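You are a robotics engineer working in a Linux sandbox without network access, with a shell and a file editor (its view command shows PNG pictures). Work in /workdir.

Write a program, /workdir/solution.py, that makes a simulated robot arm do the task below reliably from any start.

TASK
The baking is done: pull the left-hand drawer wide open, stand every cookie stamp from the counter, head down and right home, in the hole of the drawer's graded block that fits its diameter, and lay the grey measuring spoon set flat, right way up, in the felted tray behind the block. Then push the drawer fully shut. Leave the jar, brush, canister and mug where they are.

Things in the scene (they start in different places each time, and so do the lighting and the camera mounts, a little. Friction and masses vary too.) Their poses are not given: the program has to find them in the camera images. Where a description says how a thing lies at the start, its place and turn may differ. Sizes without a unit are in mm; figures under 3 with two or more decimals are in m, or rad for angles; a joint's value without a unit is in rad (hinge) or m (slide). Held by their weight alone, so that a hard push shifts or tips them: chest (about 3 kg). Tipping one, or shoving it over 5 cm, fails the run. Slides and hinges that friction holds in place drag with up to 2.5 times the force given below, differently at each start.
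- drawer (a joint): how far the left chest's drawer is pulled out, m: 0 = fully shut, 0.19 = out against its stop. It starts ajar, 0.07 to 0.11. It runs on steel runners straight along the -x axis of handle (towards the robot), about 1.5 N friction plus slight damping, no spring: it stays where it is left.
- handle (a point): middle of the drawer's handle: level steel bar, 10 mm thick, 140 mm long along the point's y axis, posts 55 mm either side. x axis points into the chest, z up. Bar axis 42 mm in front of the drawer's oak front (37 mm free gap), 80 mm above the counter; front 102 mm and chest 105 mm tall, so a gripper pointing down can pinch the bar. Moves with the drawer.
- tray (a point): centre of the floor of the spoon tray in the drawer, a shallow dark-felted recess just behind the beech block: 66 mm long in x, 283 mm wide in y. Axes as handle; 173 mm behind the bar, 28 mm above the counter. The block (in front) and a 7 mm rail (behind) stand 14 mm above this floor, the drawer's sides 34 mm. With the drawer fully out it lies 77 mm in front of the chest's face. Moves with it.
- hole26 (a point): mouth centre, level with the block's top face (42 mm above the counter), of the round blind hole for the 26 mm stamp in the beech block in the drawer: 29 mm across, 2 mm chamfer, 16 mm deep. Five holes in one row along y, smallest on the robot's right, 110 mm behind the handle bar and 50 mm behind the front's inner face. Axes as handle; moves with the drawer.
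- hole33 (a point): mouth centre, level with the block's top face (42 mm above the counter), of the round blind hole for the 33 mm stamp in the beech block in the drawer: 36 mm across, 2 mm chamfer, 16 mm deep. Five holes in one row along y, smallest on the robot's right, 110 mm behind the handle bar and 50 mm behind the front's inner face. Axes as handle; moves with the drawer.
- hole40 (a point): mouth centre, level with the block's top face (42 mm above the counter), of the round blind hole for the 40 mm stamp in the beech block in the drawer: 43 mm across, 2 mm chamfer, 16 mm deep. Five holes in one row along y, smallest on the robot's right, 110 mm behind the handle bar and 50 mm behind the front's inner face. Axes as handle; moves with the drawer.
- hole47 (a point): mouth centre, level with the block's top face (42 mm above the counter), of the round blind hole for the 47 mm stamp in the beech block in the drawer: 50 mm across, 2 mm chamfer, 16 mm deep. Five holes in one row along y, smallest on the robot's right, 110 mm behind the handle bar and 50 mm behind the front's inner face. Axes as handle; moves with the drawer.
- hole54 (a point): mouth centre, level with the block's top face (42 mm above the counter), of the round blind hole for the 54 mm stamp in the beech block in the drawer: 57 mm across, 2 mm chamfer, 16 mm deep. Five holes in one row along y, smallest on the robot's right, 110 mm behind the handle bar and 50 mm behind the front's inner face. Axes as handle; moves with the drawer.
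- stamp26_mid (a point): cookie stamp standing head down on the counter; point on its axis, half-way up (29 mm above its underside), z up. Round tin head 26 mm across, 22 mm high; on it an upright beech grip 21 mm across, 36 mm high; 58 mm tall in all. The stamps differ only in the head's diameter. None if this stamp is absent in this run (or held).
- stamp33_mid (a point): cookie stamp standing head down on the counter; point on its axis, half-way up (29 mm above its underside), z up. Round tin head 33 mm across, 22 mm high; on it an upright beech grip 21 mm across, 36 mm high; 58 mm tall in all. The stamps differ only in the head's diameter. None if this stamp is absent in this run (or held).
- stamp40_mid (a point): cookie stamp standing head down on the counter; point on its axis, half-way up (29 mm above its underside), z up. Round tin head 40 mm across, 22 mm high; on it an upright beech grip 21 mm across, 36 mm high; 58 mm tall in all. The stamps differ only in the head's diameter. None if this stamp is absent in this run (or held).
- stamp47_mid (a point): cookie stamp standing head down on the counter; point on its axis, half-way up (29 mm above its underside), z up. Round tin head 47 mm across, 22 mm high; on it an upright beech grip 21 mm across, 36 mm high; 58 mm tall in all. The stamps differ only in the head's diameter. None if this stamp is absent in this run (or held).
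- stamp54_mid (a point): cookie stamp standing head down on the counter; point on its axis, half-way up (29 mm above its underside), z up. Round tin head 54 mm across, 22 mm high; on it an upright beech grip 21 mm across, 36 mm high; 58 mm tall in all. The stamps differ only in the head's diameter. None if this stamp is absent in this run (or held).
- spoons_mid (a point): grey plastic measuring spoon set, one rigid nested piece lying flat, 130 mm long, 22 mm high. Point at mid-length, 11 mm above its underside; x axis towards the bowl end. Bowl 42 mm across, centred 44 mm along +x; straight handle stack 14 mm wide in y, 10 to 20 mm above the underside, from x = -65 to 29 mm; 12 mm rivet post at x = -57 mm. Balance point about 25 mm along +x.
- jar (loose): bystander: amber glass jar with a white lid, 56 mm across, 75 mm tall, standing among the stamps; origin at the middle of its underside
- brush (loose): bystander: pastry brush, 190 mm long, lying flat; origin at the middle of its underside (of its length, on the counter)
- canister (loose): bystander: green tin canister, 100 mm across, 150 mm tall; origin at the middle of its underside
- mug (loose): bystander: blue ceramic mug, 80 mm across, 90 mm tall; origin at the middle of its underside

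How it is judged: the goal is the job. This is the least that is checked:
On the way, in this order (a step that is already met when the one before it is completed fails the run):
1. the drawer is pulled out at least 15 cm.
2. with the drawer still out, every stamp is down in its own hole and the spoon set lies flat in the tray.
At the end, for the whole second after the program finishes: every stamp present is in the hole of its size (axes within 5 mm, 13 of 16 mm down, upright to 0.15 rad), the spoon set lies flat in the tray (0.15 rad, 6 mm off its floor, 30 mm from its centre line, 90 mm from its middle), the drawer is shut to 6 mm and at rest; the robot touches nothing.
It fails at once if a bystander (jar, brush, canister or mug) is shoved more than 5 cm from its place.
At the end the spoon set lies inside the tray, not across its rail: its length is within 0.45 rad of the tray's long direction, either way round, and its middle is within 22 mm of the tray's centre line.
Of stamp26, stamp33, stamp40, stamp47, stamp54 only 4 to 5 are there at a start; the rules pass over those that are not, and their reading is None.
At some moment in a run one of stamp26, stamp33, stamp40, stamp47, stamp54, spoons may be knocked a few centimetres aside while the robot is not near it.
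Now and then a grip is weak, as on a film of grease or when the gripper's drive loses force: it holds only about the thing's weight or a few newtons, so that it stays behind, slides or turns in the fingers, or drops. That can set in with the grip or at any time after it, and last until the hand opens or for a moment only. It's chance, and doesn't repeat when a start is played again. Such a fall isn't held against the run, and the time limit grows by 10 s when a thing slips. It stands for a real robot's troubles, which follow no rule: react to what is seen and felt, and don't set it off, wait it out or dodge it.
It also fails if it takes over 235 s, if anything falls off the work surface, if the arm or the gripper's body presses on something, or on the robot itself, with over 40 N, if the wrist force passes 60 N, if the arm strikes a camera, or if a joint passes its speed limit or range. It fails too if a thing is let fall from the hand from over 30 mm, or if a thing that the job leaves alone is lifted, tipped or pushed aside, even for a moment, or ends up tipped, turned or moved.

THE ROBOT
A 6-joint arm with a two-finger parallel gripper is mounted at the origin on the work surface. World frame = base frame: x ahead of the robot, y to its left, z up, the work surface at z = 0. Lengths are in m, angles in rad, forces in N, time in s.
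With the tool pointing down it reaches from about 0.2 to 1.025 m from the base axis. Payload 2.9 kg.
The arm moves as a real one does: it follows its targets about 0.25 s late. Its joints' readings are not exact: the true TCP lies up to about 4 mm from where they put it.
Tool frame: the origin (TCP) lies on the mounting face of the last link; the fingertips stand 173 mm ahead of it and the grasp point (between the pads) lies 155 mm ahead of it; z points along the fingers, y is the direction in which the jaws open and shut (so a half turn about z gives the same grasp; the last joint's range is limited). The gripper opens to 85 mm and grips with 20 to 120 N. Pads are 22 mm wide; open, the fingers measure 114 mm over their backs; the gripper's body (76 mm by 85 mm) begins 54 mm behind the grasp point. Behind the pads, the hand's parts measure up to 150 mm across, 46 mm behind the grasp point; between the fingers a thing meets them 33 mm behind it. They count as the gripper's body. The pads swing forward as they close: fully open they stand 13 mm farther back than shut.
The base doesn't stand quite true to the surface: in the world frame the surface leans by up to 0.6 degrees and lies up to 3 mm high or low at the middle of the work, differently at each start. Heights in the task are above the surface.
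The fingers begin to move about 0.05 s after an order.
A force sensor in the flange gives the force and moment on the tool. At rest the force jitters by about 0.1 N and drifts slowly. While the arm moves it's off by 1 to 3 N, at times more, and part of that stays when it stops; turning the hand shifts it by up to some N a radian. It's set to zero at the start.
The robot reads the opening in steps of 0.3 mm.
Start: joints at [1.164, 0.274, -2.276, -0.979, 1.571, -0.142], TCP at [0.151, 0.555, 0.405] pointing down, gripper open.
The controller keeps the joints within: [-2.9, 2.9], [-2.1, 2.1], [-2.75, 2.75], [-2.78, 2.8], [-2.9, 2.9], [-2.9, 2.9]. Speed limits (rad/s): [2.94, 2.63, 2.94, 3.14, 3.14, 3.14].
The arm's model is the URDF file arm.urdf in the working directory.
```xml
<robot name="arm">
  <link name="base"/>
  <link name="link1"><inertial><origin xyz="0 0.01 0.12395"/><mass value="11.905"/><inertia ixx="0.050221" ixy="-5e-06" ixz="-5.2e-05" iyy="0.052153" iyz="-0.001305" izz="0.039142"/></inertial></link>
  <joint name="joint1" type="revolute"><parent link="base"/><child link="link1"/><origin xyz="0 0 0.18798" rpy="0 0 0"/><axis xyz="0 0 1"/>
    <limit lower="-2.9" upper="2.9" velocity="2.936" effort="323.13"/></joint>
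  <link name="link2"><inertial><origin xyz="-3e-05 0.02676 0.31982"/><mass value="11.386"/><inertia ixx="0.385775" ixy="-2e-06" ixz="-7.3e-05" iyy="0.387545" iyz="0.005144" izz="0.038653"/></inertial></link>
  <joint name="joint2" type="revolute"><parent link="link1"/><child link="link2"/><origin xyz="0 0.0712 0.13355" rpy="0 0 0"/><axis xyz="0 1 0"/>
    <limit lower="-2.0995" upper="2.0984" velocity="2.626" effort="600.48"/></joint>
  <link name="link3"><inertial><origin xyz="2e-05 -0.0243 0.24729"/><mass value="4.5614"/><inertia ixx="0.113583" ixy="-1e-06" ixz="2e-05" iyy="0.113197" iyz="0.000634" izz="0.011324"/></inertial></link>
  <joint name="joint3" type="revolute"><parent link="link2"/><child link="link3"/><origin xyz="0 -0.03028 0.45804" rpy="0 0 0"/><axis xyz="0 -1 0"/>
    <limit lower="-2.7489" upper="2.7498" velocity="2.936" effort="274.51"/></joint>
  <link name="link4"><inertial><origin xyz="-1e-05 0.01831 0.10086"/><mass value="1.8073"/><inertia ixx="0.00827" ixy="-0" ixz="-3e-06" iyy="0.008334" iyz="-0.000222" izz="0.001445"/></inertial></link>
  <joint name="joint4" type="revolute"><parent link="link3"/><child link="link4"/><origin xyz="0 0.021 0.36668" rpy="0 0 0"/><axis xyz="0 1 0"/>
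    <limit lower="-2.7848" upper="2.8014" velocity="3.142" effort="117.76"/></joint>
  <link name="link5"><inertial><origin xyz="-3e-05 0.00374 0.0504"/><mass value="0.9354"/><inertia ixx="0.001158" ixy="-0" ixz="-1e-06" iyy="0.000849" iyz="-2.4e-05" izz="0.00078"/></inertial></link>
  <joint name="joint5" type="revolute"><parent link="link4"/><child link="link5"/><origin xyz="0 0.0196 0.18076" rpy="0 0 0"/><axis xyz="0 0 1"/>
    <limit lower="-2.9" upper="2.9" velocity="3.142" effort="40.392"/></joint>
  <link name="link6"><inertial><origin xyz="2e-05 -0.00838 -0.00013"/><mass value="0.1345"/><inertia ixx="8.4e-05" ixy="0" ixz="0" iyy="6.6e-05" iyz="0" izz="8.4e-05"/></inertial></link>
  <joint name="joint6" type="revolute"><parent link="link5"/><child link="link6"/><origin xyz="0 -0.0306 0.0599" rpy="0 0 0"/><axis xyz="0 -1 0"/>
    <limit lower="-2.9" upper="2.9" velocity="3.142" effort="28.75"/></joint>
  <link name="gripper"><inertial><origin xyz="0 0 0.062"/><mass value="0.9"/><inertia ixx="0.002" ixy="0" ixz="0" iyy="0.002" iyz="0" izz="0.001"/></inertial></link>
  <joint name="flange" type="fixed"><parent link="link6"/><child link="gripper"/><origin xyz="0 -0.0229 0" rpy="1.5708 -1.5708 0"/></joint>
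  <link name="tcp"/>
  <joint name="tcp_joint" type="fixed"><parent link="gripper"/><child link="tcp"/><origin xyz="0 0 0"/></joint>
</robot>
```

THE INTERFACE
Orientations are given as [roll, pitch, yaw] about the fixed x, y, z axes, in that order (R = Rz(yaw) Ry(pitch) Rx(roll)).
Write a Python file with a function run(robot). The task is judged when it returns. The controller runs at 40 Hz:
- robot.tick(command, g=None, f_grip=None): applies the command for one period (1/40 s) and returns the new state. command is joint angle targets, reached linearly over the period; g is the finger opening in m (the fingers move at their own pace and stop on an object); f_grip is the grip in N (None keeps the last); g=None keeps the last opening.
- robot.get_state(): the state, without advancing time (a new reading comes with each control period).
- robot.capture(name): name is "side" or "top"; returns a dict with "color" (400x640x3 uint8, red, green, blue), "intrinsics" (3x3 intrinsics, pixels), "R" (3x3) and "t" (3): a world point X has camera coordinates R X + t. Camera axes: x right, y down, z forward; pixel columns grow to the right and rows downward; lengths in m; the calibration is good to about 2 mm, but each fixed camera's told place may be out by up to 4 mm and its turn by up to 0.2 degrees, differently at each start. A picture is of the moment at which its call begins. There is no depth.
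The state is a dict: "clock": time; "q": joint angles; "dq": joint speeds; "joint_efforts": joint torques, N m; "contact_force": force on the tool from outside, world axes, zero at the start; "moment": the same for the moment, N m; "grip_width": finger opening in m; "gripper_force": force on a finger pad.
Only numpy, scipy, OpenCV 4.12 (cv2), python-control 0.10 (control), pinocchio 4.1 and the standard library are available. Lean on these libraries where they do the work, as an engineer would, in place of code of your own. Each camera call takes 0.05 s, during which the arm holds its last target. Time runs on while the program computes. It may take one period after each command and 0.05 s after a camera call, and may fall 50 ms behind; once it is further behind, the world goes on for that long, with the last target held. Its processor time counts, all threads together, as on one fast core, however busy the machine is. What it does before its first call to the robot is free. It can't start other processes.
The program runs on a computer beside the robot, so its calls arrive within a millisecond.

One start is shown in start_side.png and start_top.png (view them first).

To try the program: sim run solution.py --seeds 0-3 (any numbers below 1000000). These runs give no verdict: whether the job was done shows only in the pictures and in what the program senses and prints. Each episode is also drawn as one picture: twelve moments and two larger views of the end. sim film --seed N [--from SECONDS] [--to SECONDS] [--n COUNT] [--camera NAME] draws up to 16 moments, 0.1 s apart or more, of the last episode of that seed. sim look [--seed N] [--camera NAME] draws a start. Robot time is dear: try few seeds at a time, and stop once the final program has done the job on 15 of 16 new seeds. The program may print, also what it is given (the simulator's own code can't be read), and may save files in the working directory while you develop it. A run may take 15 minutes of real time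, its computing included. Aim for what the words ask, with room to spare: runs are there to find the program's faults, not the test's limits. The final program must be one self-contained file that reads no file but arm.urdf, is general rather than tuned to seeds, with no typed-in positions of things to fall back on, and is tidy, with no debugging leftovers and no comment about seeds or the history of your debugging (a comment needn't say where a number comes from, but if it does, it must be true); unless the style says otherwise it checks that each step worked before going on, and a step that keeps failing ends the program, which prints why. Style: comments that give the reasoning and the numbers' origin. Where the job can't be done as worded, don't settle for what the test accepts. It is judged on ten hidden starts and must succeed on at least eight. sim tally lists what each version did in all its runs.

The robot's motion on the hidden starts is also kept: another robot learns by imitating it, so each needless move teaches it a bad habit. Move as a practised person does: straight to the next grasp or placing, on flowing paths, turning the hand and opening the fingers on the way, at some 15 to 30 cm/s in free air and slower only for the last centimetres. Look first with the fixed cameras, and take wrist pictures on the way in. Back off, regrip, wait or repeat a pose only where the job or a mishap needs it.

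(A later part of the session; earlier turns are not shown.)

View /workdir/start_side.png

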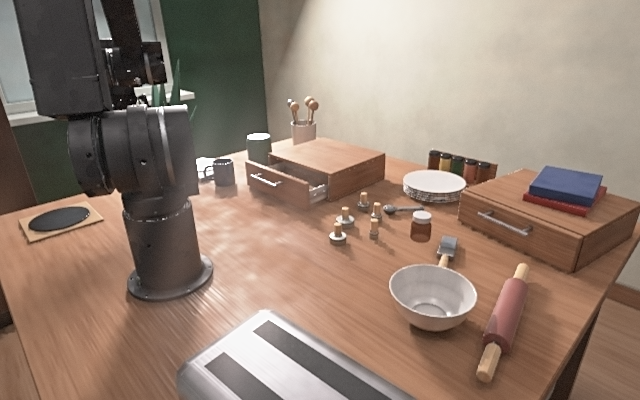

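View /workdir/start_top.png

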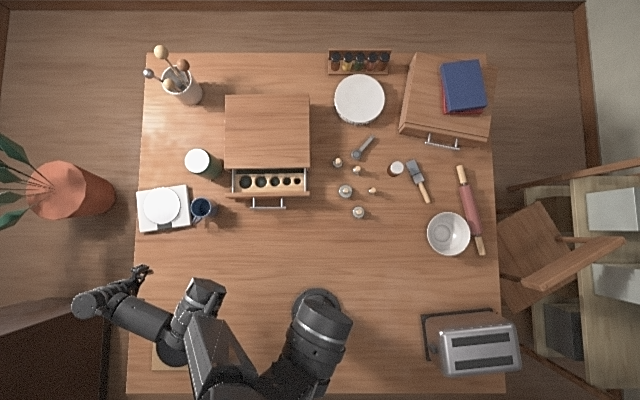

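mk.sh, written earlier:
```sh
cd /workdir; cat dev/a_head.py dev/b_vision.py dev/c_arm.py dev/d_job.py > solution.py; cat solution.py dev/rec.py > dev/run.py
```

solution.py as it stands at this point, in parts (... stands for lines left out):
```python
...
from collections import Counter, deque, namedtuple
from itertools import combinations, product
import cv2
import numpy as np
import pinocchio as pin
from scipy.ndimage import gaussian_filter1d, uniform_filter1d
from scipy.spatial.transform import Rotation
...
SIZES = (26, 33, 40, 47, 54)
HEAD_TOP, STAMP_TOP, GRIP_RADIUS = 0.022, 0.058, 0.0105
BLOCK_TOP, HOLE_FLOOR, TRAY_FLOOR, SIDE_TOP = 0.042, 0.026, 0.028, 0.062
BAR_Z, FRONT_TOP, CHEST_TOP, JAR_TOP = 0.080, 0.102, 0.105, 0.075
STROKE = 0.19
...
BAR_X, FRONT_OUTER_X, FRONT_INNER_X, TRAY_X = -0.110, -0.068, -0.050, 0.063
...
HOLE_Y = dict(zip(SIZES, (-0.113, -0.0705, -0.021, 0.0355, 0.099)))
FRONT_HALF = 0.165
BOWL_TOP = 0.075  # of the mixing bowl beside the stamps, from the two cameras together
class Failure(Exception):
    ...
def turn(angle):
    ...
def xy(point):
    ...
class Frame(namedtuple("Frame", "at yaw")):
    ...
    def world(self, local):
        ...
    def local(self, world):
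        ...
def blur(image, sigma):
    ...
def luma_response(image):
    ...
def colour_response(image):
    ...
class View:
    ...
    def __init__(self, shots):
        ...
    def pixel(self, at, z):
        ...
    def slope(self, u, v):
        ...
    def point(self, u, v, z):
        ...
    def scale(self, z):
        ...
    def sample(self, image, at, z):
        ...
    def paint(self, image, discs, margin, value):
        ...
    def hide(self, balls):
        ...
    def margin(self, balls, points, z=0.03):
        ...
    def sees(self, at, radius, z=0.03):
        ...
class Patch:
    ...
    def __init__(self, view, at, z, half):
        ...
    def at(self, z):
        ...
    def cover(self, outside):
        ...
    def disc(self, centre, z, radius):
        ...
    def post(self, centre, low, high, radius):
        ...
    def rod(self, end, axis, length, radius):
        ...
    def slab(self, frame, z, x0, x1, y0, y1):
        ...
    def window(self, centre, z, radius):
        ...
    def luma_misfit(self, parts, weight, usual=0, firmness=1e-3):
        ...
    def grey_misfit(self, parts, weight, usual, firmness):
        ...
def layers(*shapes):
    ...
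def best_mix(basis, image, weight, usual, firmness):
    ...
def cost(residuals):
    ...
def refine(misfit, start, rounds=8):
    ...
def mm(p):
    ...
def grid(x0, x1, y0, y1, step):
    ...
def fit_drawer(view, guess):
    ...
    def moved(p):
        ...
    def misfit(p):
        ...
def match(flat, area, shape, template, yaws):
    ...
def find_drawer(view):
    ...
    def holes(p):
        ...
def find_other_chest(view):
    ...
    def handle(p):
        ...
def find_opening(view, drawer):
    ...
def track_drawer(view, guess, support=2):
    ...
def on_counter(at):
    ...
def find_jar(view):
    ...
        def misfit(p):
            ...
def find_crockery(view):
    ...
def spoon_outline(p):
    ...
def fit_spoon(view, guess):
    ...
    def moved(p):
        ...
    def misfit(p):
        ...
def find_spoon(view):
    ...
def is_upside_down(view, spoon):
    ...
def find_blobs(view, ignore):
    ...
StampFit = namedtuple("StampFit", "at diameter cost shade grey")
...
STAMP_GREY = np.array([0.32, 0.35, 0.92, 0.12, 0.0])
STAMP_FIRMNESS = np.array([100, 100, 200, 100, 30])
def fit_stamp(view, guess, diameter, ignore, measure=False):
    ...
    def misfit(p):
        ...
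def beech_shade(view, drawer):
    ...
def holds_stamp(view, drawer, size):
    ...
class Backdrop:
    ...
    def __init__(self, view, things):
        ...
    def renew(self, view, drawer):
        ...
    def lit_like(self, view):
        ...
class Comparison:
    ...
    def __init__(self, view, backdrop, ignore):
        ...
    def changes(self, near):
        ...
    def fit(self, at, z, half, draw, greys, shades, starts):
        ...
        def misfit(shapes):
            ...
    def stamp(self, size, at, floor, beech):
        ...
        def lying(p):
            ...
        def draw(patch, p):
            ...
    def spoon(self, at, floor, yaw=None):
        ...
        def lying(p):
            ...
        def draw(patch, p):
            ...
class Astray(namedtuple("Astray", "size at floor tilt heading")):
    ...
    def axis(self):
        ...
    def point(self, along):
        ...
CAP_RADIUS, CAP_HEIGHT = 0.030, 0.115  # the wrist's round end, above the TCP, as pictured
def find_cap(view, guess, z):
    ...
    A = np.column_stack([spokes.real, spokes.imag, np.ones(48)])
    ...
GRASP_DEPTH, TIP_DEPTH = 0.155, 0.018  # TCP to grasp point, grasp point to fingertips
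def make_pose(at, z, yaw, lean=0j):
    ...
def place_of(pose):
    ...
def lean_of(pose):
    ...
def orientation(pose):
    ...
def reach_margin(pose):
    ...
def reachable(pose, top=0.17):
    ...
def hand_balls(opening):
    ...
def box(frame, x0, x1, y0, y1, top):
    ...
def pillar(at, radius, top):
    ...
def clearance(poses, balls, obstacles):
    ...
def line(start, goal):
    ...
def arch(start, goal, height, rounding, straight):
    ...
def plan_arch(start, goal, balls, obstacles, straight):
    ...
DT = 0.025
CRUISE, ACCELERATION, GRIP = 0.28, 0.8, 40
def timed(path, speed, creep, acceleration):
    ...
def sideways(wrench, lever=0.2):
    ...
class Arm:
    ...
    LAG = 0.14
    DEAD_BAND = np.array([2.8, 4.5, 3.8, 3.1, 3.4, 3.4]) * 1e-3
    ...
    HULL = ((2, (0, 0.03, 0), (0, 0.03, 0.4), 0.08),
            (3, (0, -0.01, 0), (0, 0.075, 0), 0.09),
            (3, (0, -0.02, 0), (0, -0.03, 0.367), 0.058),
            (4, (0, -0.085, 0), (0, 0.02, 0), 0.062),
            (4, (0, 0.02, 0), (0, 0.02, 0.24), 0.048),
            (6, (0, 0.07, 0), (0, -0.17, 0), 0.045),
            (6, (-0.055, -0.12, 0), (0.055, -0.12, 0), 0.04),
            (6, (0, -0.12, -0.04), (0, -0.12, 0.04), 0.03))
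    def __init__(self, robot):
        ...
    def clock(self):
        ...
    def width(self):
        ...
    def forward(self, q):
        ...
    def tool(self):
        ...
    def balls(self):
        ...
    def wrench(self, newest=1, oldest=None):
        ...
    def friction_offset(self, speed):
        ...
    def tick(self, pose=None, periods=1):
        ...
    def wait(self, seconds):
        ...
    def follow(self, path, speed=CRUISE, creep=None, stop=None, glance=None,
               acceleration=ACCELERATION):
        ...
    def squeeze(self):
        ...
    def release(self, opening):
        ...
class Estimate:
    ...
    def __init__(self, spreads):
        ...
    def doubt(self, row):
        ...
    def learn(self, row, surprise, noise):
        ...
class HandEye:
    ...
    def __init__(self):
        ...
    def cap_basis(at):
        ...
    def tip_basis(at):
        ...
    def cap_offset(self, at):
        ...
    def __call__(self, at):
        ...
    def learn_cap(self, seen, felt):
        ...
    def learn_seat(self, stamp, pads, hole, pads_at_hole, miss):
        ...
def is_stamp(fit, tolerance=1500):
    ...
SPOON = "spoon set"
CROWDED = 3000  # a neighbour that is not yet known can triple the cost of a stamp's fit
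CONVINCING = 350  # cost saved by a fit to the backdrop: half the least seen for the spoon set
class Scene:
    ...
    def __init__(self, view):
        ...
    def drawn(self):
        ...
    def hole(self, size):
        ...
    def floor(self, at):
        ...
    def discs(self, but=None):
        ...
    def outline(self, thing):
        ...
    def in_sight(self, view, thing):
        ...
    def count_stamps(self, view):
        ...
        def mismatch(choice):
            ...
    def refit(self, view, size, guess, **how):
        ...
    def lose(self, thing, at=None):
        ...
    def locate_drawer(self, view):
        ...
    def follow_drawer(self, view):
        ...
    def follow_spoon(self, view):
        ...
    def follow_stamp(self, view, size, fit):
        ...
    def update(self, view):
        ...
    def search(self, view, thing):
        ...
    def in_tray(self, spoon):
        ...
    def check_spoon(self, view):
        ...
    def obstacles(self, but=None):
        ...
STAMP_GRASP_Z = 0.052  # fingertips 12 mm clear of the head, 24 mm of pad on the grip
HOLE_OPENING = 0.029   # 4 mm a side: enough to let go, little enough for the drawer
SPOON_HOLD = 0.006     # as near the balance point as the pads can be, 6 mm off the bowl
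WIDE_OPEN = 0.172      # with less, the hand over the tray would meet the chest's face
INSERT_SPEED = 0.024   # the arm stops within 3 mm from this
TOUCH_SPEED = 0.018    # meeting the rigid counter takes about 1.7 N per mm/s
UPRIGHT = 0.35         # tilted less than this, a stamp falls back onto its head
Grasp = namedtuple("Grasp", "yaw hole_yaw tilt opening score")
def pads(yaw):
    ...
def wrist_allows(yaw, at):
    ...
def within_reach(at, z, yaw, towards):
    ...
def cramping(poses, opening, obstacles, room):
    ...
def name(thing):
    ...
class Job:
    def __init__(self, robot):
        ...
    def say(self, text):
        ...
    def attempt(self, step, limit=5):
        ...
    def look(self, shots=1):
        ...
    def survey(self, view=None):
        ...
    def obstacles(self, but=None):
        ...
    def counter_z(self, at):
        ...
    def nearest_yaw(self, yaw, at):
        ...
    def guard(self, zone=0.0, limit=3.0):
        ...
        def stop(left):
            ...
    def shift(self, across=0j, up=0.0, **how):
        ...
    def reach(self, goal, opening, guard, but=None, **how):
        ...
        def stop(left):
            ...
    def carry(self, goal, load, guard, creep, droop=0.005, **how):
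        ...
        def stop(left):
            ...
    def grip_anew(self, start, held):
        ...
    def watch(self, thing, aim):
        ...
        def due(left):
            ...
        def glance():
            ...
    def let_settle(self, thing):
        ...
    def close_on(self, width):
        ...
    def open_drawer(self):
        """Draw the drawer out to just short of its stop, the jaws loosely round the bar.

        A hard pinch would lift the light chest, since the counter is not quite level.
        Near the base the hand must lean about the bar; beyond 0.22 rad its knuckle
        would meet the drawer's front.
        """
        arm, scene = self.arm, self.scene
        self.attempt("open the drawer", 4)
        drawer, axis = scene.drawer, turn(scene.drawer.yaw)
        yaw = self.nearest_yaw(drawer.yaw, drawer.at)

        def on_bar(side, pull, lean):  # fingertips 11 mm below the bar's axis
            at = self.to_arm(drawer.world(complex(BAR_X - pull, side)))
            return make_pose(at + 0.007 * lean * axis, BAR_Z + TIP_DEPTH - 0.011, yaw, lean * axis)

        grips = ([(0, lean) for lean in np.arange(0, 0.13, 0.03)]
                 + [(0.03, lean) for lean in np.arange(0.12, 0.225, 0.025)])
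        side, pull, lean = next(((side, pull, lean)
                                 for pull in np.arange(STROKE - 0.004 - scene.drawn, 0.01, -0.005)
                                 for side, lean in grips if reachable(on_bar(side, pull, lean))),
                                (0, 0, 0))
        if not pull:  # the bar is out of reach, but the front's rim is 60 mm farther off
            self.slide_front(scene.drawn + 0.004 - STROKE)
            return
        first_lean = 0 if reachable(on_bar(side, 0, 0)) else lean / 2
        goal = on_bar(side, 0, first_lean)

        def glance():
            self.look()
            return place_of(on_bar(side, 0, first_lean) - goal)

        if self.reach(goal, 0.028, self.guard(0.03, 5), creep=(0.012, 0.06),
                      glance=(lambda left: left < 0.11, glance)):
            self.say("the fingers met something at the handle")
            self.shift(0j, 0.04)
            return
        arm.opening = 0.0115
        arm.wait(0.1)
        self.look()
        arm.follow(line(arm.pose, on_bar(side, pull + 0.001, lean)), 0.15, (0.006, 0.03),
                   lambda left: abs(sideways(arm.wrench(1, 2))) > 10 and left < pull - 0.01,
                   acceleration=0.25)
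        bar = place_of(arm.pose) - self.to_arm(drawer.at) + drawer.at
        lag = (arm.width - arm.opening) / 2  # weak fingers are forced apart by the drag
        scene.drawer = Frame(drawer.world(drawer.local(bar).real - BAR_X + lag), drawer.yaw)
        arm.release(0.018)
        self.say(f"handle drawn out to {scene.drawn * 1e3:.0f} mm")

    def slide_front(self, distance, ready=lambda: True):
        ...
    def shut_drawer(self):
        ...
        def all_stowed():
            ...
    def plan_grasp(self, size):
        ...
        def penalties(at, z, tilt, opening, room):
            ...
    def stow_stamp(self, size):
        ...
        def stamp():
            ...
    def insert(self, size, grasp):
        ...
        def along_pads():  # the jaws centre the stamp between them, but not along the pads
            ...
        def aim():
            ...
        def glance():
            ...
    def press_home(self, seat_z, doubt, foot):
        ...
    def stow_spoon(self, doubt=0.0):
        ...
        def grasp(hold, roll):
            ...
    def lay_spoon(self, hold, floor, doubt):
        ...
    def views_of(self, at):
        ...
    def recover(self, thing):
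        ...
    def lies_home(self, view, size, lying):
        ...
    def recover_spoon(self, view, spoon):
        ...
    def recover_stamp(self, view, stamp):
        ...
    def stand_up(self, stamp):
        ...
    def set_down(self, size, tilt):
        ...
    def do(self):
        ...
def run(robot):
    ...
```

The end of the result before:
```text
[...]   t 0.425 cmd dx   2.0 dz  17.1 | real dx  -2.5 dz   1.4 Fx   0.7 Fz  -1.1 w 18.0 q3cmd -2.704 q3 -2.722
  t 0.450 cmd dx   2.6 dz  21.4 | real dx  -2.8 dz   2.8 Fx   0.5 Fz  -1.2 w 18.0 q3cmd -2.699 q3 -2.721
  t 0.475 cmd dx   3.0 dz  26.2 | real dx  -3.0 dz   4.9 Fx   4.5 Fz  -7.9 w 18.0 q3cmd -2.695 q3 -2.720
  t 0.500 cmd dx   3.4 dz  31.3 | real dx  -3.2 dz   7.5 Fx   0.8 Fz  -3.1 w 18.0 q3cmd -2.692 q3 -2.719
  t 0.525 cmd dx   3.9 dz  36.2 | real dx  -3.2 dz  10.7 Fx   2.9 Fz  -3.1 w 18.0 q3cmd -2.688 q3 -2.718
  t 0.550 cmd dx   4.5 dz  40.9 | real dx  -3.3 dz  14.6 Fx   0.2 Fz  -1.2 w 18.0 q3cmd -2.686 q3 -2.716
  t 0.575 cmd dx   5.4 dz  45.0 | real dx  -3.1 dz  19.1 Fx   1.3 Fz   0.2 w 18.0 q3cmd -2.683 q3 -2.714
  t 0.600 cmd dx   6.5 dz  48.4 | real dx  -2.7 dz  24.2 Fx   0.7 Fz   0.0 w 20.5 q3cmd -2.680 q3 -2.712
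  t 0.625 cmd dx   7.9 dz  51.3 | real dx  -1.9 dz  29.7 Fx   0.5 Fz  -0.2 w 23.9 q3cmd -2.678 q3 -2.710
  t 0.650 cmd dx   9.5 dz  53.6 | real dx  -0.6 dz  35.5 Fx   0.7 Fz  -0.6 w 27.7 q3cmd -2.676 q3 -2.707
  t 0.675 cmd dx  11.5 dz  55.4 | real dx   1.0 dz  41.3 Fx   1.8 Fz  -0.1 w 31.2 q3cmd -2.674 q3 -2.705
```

```bash
cd /workdir; python3 - <<'E'
p='dev/d_job.py'; s=open(p).read()
old="        arm.release(0.018)\n        self.say(f\"handle drawn"
assert s.count(old)==1
s=s.replace(old,"        arm.release(0.023)  # the elbow starts late, so the rising hand drifts 4 mm towards the base\n        self.say(f\"handle drawn")
open(p,'w').write(s)
E
sh dev/mk.sh; awk 'length>100' solution.py; md5sum solution.py; sim run solution.py --seeds 300-303 2>&1 | tee dev/log_300.txt
```

```text
5dbb70efdfa4d82e765c51ff28b20f78  solution.py
seed 300: ran (48.15 s, 0.3 s of it while the program computed)
  peaks (forces smoothed over 0.04 s; joint_speed as a share of its limit): {'wrist_N': 15.96, 'joint_speed': 0.47}
  printed:
      0.0 s  stamps on the counter: [33, 40, 47, 54]
      4.7 s  handle drawn out to 185 mm
     11.6 s  54 mm stamp seated
     20.0 s  47 mm stamp seated
     27.5 s  40 mm stamp seated
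     35.1 s  33 mm stamp seated
     41.8 s  spoon set laid in the tray
     46.9 s  the drawer is shut
seed 301: ran (55.55 s, 0.3 s of it while the program computed)
  peaks (forces smoothed over 0.04 s; joint_speed as a share of its limit): {'wrist_N': 17.27, 'joint_speed': 0.46}
  printed:
      0.0 s  stamps on the counter: [26, 33, 40, 47, 54]
      4.8 s  handle drawn out to 165 mm
     15.7 s  54 mm stamp seated
     23.8 s  47 mm stamp seated
     30.3 s  40 mm stamp seated
     36.8 s  33 mm stamp seated
     43.4 s  26 mm stamp seated
     49.4 s  spoon set laid in the tray
     54.2 s  the drawer is shut
seed 302: ran (68.82 s, 2.74 s of it while the program computed)
  peaks (forces smoothed over 0.04 s; joint_speed as a share of its limit): {'wrist_N': 12.68, 'joint_speed': 0.49}
  printed:
      0.0 s  stamps on the counter: [26, 33, 40, 47, 54]
      4.7 s  handle drawn out to 187 mm
     12.9 s  54 mm stamp seated
     20.4 s  47 mm stamp seated
     28.7 s  40 mm stamp seated
     35.9 s  33 mm stamp seated
     41.3 s  26 mm stamp seated
     46.8 s  spoon set laid in the tray
     51.1 s  the 26 mm stamp is in its hole
     56.3 s  the 26 mm stamp is in its hole
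     61.8 s  the 26 mm stamp is in its hole
     66.9 s  the 26 mm stamp is in its hole
    Stopped: 4 tries were not enough to shut the drawer
seed 303: ran (55.2 s, 0.6 s of it while the program computed)
  peaks (forces smoothed over 0.04 s; joint_speed as a share of its limit): {'wrist_N': 40.13, 'joint_speed': 0.55}
  printed:
      0.0 s  stamps on the counter: [26, 33, 40, 47, 54]
      5.2 s  handle drawn out to 186 mm
     11.8 s  54 mm stamp seated
     19.4 s  47 mm stamp seated
     25.5 s  40 mm stamp seated
     28.6 s  the grip has gone weak
     29.2 s  the 33 mm stamp slipped from the fingers
     31.0 s  found the 33 mm stamp
     37.5 s  33 mm stamp seated
     43.4 s  26 mm stamp seated
     48.8 s  spoon set laid in the tray
     53.9 s  the drawer is shut
seed 300 drawn, picture: /workdir/pics/film_70_300.png
seed 301 drawn, picture: /workdir/pics/film_70_301.png
seed 302 drawn, picture: /workdir/pics/film_70_302.png
seed 303 drawn, picture: /workdir/pics/film_70_303.png
4 run
```

```bash
cd /workdir; sim run dev/run.py --seeds 302 2>&1 | cut -c1-200; grep -n "def holds_stamp" -B2 -A45 dev/b_vision.py; grep -n "def beech_shade" -A12 dev/b_vision.py; cat dev/last.py
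```

```bash
cd /workdir; cat dev/b_vision.py | sed -n 1,140p; cat dev/t19.py | head -50
```

```text
seed 302: ran (68.31 s, 2.23 s of it while the program computed)
  peaks (forces smoothed over 0.04 s; joint_speed as a share of its limit): {'wrist_N': 12.8, 'joint_speed': 0.49}
  printed:
      0.0 s  stamps on the counter: [26, 33, 40, 47, 54]
      4.6 s  handle drawn out to 187 mm
            miss (0.1+0.1j)
     12.7 s  54 mm stamp seated
            miss (0.2+0.1j)
     20.2 s  47 mm stamp seated
            miss (0.1+0j)
     28.5 s  40 mm stamp seated
            miss (0.1+0.4j)
     35.7 s  33 mm stamp seated
            miss (0.8+0.7j)
     41.2 s  26 mm stamp seated
     46.6 s  spoon set laid in the tray
            front off 183.9 183.3
            search 26 None
     50.9 s  the 26 mm stamp is in its hole
            front off 183.2 183.2
            search 26 None
     56.0 s  the 26 mm stamp is in its hole
            front off 183.2 183.2
            search 26 None
     61.2 s  the 26 mm stamp is in its hole
            front off 183.3 183.2
            search 26 None
     66.3 s  the 26 mm stamp is in its hole
    Stopped: 4 tries were not enough to shut the drawer
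    rec 472208
seed 302 drawn, picture: /workdir/pics/film_71_302.png
1 run
462-
463-
464:def holds_stamp(view, drawer, size):
465-    """Whether a grip's end shows where that of a seated stamp would.
466-
467-    In the pictures it is at least 0.8 times as bright as the block, a hole about 0.4 times.
468-    """
469-    end = drawer.world(1j * HOLE_Y[size]) + 0.003 * turn(np.arange(6))
470-    shade = view.sample(view.plain, end, HOLE_FLOOR + STAMP_TOP).mean()
471-    return shade > 0.62 * beech_shade(view, drawer)
472-
473-
474-class Backdrop:
475-    """The counter with bare wood painted over the loose things, and the drawer as last seen."""
476-
477-    def __init__(self, view, things):
478-        covered = view.paint(np.zeros_like(view.hidden), things, 0.014, 1)
479-        self.plain = cv2.inpaint(view.plain, covered, 2, cv2.INPAINT_NS)
480-        self.grey = view.grey * (1 - covered)
481-
482-    def renew(self, view, drawer):
483-        corners = drawer.world(np.array([-0.14 - 0.18j, 0.16 - 0.18j, 0.16 + 0.3j, -0.14 + 0.3j]))
484-        area = np.zeros_like(view.hidden)
485-        cv2.fillConvexPoly(area, view.pixel(corners, BAR_Z).astype(int), 1)
486-        for old, new in ((self.plain, view.plain), (self.grey, view.grey)):
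487-            cv2.copyTo(new, area * (1 - view.hidden), old)
488-
489-    def lit_like(self, view):
490-        """Brightness and greyness, in the view's light; what is merely darker is shadow."""
491-        gain = np.clip(100 * view.plain / (self.plain + 1), 0, 255).astype(np.uint8)
492-        gain[view.hidden > 0] = 100
493-        lit = self.plain * cv2.medianBlur(gain, 27) / 100
494-        shadow = (view.plain < lit) & (view.grey < self.grey + 0.25)
495-        return np.where(shadow, view.plain, lit), self.grey
496-
497-
498-class Comparison:
499-    """Looks for a thing, in any attitude, by what differs from the backdrop."""
500-
501-    def __init__(self, view, backdrop, ignore):
502-        self.view = view
503-        self.plain, self.grey = backdrop.lit_like(view)
504-        self.weight = view.paint(1 - view.hidden, ignore, 0.005, 0)
505-
506-    def changes(self, near):
507-        """The pixels (u, v) at the strongest changes within 0.3 m of a place."""
508-        view = self.view
509-        change = abs(np.log((view.plain + 20) / (self.plain + 20))) + abs(view.grey - self.grey)
458:def beech_shade(view, drawer):
459-    """The brightness of the block, just behind its holes."""
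460-    strip = drawer.world(0.026 + 1j * np.linspace(-0.13, 0.06, 12))
461-    return np.median(view.sample(view.plain, strip, BLOCK_TOP))
462-
463-
464-def holds_stamp(view, drawer, size):
465-    """Whether a grip's end shows where that of a seated stamp would.
466-
467-    In the pictures it is at least 0.8 times as bright as the block, a hole about 0.4 times.
468-    """
469-    end = drawer.world(1j * HOLE_Y[size]) + 0.003 * turn(np.arange(6))
470-    shade = view.sample(view.plain, end, HOLE_FLOOR + STAMP_TOP).mean()
import sys,pickle,cv2,numpy as np
T=[]
for a in sys.argv[1:]:
    k,*idx=a.split(':'); X,shots=pickle.load(open(f'data/r_{k}.pkl','rb'))
    for i in idx:
        n,t,q,c=shots[int(i)] if '.' not in i else min(shots,key=lambda s:abs(s[1]-float(i)))
        im=cv2.resize(c['color'][105:265,215:455,::-1],None,fx=2.7,fy=2.7,interpolation=cv2.INTER_CUBIC); cv2.putText(im,'%s %.1f'%(k,t),(5,20),0,.6,(0,255,255),2); T.append(im)
while len(T)%3:T.append(T[0]*0)
cv2.imwrite('pics/b.png',np.vstack([np.hstack(T[r:r+3]) for r in range(0,len(T),3)]))
```

```text
# ---------------------------------------------------------------------------- vision

def blur(image, sigma):
    return cv2.GaussianBlur(image, (0, 0), sigma)


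# The camera sharpens brightness and smears colour; the widths (pixels) were fitted
# to the edge of the jar's lid.
def luma_response(image):
    image = blur(image, 0.45)
    return 1.75 * image - 0.75 * blur(image, 1.5)


def colour_response(image):
    return blur(image, 1.7)


class View:
    """Overhead pictures of one moment, averaged.

    `grey` is 0 on the wood, lit or shaded, and near 1 on colourless things.
    """

    def __init__(self, shots):
        self.K, self.R, self.t = (np.array(shots[0][k]) for k in ("intrinsics", "R", "t"))
        self.eye = -self.R.T @ self.t
        rgb = sum(shot["color"].astype(np.float32) for shot in shots) / len(shots)
        self.luma = cv2.cvtColor(rgb, cv2.COLOR_RGB2GRAY)
        self.plain = self.luma
        for _ in range(2):  # undo the sharpening
            self.plain = (self.luma + 0.75 * blur(self.plain, 1.5)) / 1.75
        self.soft = colour_response(self.plain) + 1
        warmth = (rgb[..., 0] - rgb[..., 2]) / self.soft
        coarse = cv2.resize(warmth, None, fx=0.25, fy=0.25, interpolation=cv2.INTER_AREA)
        usual = np.median(coarse[25:75, 50:110])  # the middle of the picture is mostly counter
        coarse[coarse < 0.5 * usual] = usual
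        wood = cv2.medianBlur(np.clip(coarse * 200, 20, 255).astype(np.uint8), 13)
        wood = cv2.resize(blur(wood.astype(np.float32), 1) / 200, warmth.shape[::-1])
        self.grey = 1 - warmth / wood
        self.hidden = np.zeros(warmth.shape, np.uint8)

    def pixel(self, at, z):
        world = np.stack(np.broadcast_arrays(np.real(at), np.imag(at), z), -1)
        p = (world @ self.R.T + self.t) @ self.K.T
        return p[..., :2] / p[..., 2:]

    def slope(self, u, v):
        """How far the ray of a pixel moves in the plane per metre of height."""
        x, y = (u - self.K[0, 2]) / self.K[0, 0], (v - self.K[1, 2]) / self.K[1, 1]
        d = [x * self.R[0, i] + y * self.R[1, i] + self.R[2, i] for i in range(3)]
        return (d[0] + 1j * d[1]) / d[2]

    def point(self, u, v, z):
        return complex(*self.eye[:2]) + self.slope(u, v) * (z - self.eye[2])

    def scale(self, z):
        """Metres per pixel at height z."""
        return (self.eye[2] - z) / self.K[0, 0]

    def sample(self, image, at, z):
        uv = self.pixel(np.atleast_2d(at), z).astype(np.float32)
        return cv2.remap(image, uv, None, cv2.INTER_LINEAR).reshape(np.shape(at))

    def paint(self, image, discs, margin, value):
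        """Fill discs (centre, height, radius), grown by a margin, in an image."""
        for at, z, radius in discs:
            centre = tuple(int(16 * x) for x in self.pixel(at, z))
            size = int(16 * (radius + margin) / self.scale(z))
            cv2.circle(image, centre, size, value, -1, shift=4)
        return image

    def hide(self, balls):
        self.paint(self.hidden, [(complex(x, y), z, radius) for x, y, z, radius in balls], 0, 1)

    def margin(self, balls, points, z=0.03):
        """How far the balls' image stays from hiding any of some points, in metres."""
        eye, enlarged = complex(*self.eye[:2]), (self.eye[2] - z) / (self.eye[2] - balls[:, 2])
        centres = eye + (balls[:, 0] + 1j * balls[:, 1] - eye) * enlarged
        return (abs(points[:, None] - centres) - balls[:, 3] * enlarged).min()

    def sees(self, at, radius, z=0.03):
        ring = at + radius * turn(np.arange(12) * np.pi / 6)
        return not self.sample(self.hidden, ring, z).any()


class Patch:
    """A window of a view, on which solids are drawn as each pixel's covered share."""

    def __init__(self, view, at, z, half):
        u, v = np.round(view.pixel(at, z)).astype(int)
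        du, dv = np.broadcast_to(half, 2)
        self.box = box = np.s_[v - dv:v + dv + 1, u - du:u + du + 1]
        self.slope = view.slope(*np.mgrid[box][::-1])
        self.foot = complex(*view.eye[:2]) - self.slope * view.eye[2]
        self.scale = view.scale(z)
        self.luma, self.plain = view.luma[box], view.plain[box]
        self.paleness = view.grey[box] * view.soft[box]
        self.open = 1.0 - view.hidden[box]

    def at(self, z):
        return self.foot + self.slope * z

    def cover(self, outside):
        return np.clip(0.5 - outside / self.scale, 0, 1)

    def disc(self, centre, z, radius):
        return self.cover(abs(self.at(z) - centre) - radius)

    def post(self, centre, low, high, radius):
        nearest = np.clip(((centre - self.foot) / self.slope).real, low, high)
        return self.disc(centre, nearest, radius)

    def rod(self, end, axis, length, radius):
        """A cylinder at any slant: an ellipse swept along the image of its axis."""
        slope = self.slope.flat[self.slope.size // 2]
        run = complex(*axis[:2]) - slope * axis[2] + 1e-9
        p = (self.at(end[2]) - complex(*end[:2])) * abs(run) / run
        facing = abs(axis @ [slope.real, slope.imag, 1]) / np.hypot(1, abs(slope))
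        depth = max(0.002, radius * facing)
        x, y = (p.real - np.clip(p.real, 0, length * abs(run))) / depth, p.imag / radius + 1e-9
        return self.cover((np.hypot(x, y) - 1) * np.hypot(x, y) / np.hypot(x / depth, y / radius))

    def slab(self, frame, z, x0, x1, y0, y1):
        p = frame.local(self.at(z))
        return ((self.cover(p.real - x1) - self.cover(p.real - x0))
                * (self.cover(p.imag - y1) - self.cover(p.imag - y0)))

    def window(self, centre, z, radius):
        """Weights that fade out over the 6 mm inside a circle."""
        return np.clip((radius - abs(self.at(z) - centre)) / 0.006, 0, 1)

    def luma_misfit(self, parts, weight, usual=0, firmness=1e-3):
        """Misfit in brightness (noise units) when each part takes its best shade."""
        return best_mix(luma_response(parts), self.luma, weight * self.open / 13, usual, firmness)

    def grey_misfit(self, parts, weight, usual, firmness):
        """Misfit in colour when each part's greyness stays near that of its material.

        The brightness is taken from the picture, so glints and shadows do no harm.
        """
from astray import *
for k in (1655,738567,62249,699132,984838,646489,897454,713340,798363):
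    X,sh=pickle.load(open(f'data/r_{k}.pkl','rb')); J,view=load(k); sc=J.scene; sc.drawer=Frame(sc.shut.world(-.186),sc.shut.yaw)
    v=view(5); out=[]
    for s in list(sc.standing):
        at=sc.standing.pop(s); C=Comparison(v,sc.backdrop,sc.discs()); r,sv=C.stamp(s,at+.004,0,beech_shade(v,sc.drawer)); sc.standing[s]=at; out.append('%d: %.0fmm %.2f %d'%(s,abs(r.at-at)*1e3,r.tilt,sv))
    sc.seated={1}; sc.holes=0
    for i in range(5,len(sh)-1):
        v=view(i); f=track_drawer(v,sc.drawer)
        if f: sc.drawer=f; sc.backdrop.renew(v,f)
    v=view(len(sh)-1); sc.drawer=track_drawer(v,sc.drawer) or sc.drawer
    t0=time.process_time(); res=[Comparison(v,sc.backdrop,[]).spoon(sc.drawer.world(TRAY_X),TRAY_FLOOR,sc.drawer.yaw+y) for y in (np.pi/2,-np.pi/2)]
    r,sv=max(res,key=lambda a:a[1]); print(k,out,'| spoon',round(sv),sc.in_tray(r),'%.3fs'%((time.process_time()-t0)/2))
```

```bash
cd /workdir; cat dev/astray.py | head -30; python3 - <<'E'
import pickle,cv2,numpy as np
X,shots=pickle.load(open('data/r_472208.pkl','rb'))
T=[]
for n,t,q,c in shots:
    if 41<t<57:
        im=cv2.resize(c['color'][190:250,255:335,::-1],None,fx=5,fy=5,interpolation=cv2.INTER_CUBIC); cv2.putText(im,'%.1f'%t,(5,20),0,.6,(0,255,255),2); T.append(im)
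while len(T)%3:T.append(T[0]*0)
cv2.imwrite('pics/b.png',np.vstack([np.hstack(T[r:r+3]) for r in range(0,len(T),3)]))
E
```

View /workdir/pics/b.png

```text
import sys,pickle,time,cv2,numpy as np
sys.path.insert(0,'/workdir'); from solution import *
class Fake:
    def __init__(s,sh): s.sh=sh; s.i=0
    def get_state(s): return dict(q=s.sh[s.i][2],clock=s.sh[s.i][1])
    def capture(s,n): return s.sh[s.i][3]
def load(k):
    X,sh=pickle.load(open(f'data/r_{k}.pkl','rb')); r=Fake(sh); J=Job(r)
    def view(t):
        r.i=t if isinstance(t,int) else int(np.argmin([abs(a[1]-t) for a in sh])); J.arm.state=r.get_state(); return J.look()
    return J,view
def floor(sc,at):
    p=sc.drawer.local(at)
    if abs(p.imag)>.15 or p.real<FRONT_OUTER_X: return 0
    return BLOCK_TOP if p.real<.03 else TRAY_FLOOR
T=[]
def show(v,at,pts,txt):
    u,w=v.pixel(at,.03).round().astype(int); im=cv2.resize(v.rgb[w-30:w+30,u-30:u+30,::-1],None,fx=6,fy=6,interpolation=cv2.INTER_CUBIC)
    for (a,z),c in zip(pts,[(0,0,255),(255,0,0),(0,255,0)]):
        q=(v.pixel(a,z)-[u-30,w-30]+.5)*6; cv2.circle(im,(int(q[0]),int(q[1])),3,c,-1)
    cv2.putText(im,txt,(3,15),0,.45,(0,255,255),1); T.append(im)
if __name__=='__main__':
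  for k,seq in ((984838,[(54,13.2),(47,28.9),(40,40.2),(33,52.9),(26,65.2),(26,74.2),('spoon',77.7)]),(485261,[(54,12.8),(47,33.0),('spoon',63.5)])):
    J,view=load(k); sc=J.scene
    th=lambda: sc.discs("jar")
    B=Backdrop(view(0),th())
    sc.drawer=Frame(sc.shut.world(-.186),sc.shut.yaw)
    for i in (5,6,7):
        v=view(i); sc.update(v); B.renew(v,th())
    known={}
```

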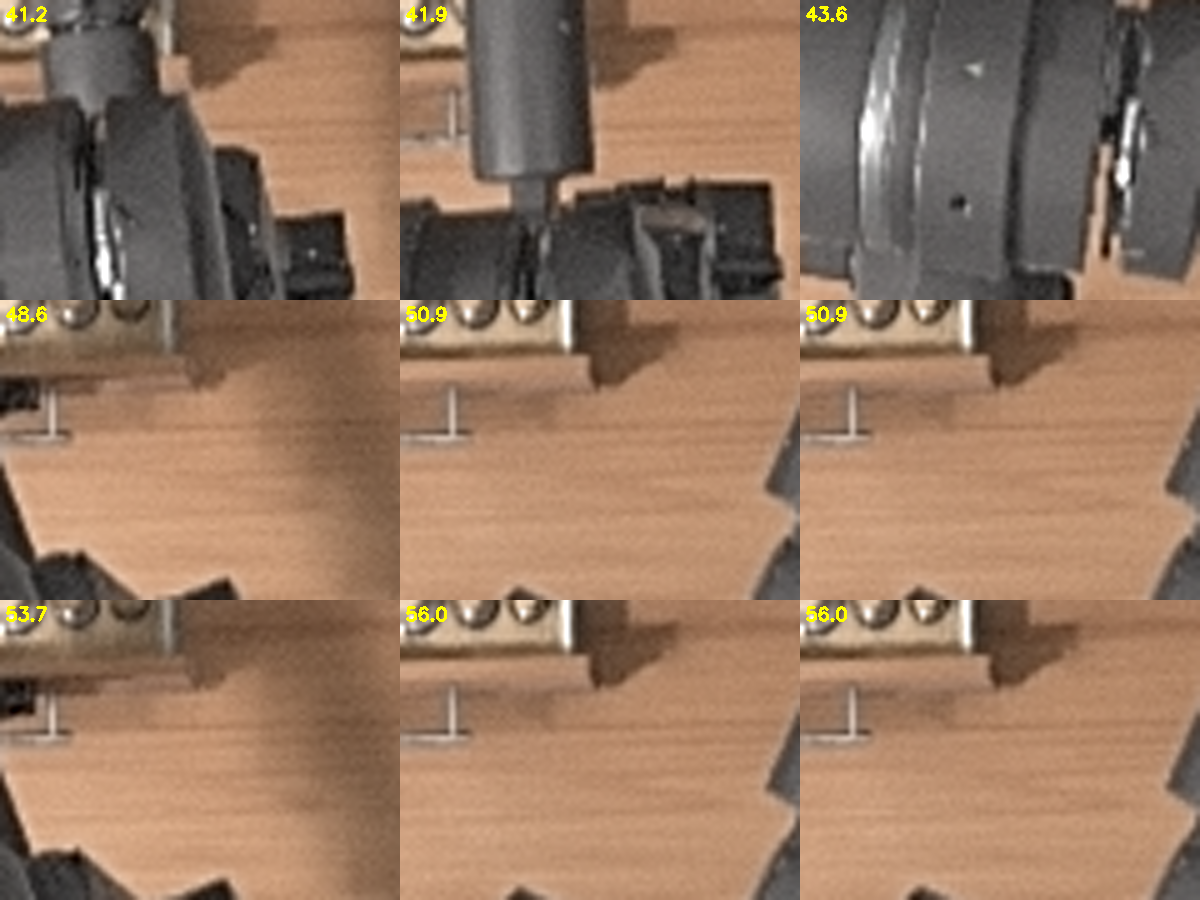

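```bash
cd /workdir; cat > dev/t32.py <<'E'
from astray import *
import glob,os
R=[]; tiles=[]
for k in (1655,738567,62249,699132,646489,897454,713340,798363,654885,545472,805755,571364,851361,805172,713905,472208):
    X,sh=pickle.load(open(f'data/r_{k}.pkl','rb')); J,view=load(k); sc=J.scene; sc.drawer=Frame(sc.shut.world(-.186),sc.shut.yaw)
    op=X[:,18]; idx=np.where((op[:-1]==0)&(abs(op[1:]-.029)<1e-5))[0]; seat={}
    for i in idx:
        p=sc.drawer.local(complex(*X[i,7:9])); s=min(SIZES,key=lambda s:abs(p.imag-HOLE_Y[s])); seat[s]=X[i,0]
    for i in range(5,len(sh)):
        v=view(i); f=track_drawer(v,sc.drawer)
        if not f: continue
        sc.drawer=f
        for s in SIZES:
            if not v.sees(sc.hole(s),.012,.084): continue
            h=1j*HOLE_Y[s]; end=f.world(h)+.003*turn(np.arange(6))
            sh_=v.sample(v.plain,end,HOLE_FLOOR+STAMP_TOP).mean()
            g=beech_shade(v,f)
            ring=f.world(h+(s/2e3+.0075)*turn(np.array([-1,-.7,.7,1,np.pi-1,np.pi-.7,np.pi+.7,np.pi+1])))
            r=v.sample(v.plain,ring,BLOCK_TOP); ok=v.sample(v.hidden,ring,BLOCK_TOP)==0
            strip=v.sample(v.plain,f.world(h+.026+1j*np.linspace(-.02,.02,5)),BLOCK_TOP)
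            gr=v.sample(v.grey,end,HOLE_FLOOR+STAMP_TOP).mean()
            R.append((k,sh[i][1],s,s in seat and seat[s]<sh[i][1],sh_/g,sh_/np.median(r),sh_/np.median(strip),sh_/np.percentile(r,25),sh_/min(g,np.median(r)),gr))
R=np.array(R,float); np.save('data/holds.npy',R); np.set_printoptions(suppress=True,precision=2,linewidth=150)
for s in SIZES:
  for st in (1,0):
    m=R[(R[:,3]==st)&(R[:,2]==s)]; print(s,'seated' if st else 'empty ',len(m),'min',m[:,4:].min(0),'med',np.median(m[:,4:],0),'max',m[:,4:].max(0))
m=R[R[:,3]==1]; print(m[np.argsort(m[:,8])[:12]])
E
cd dev && cd .. && PYTHONPATH=dev python3 dev/t32.py
```

```text
Traceback (most recent call last):
  File "/workdir/dev/t32.py", line 1, in <module>
    from astray import *
  File "/workdir/dev/astray.py", line 1, in <module>
    import sys,pickle,time,cv2,numpy as np
ModuleNotFoundError: No module named 'cv2'
```

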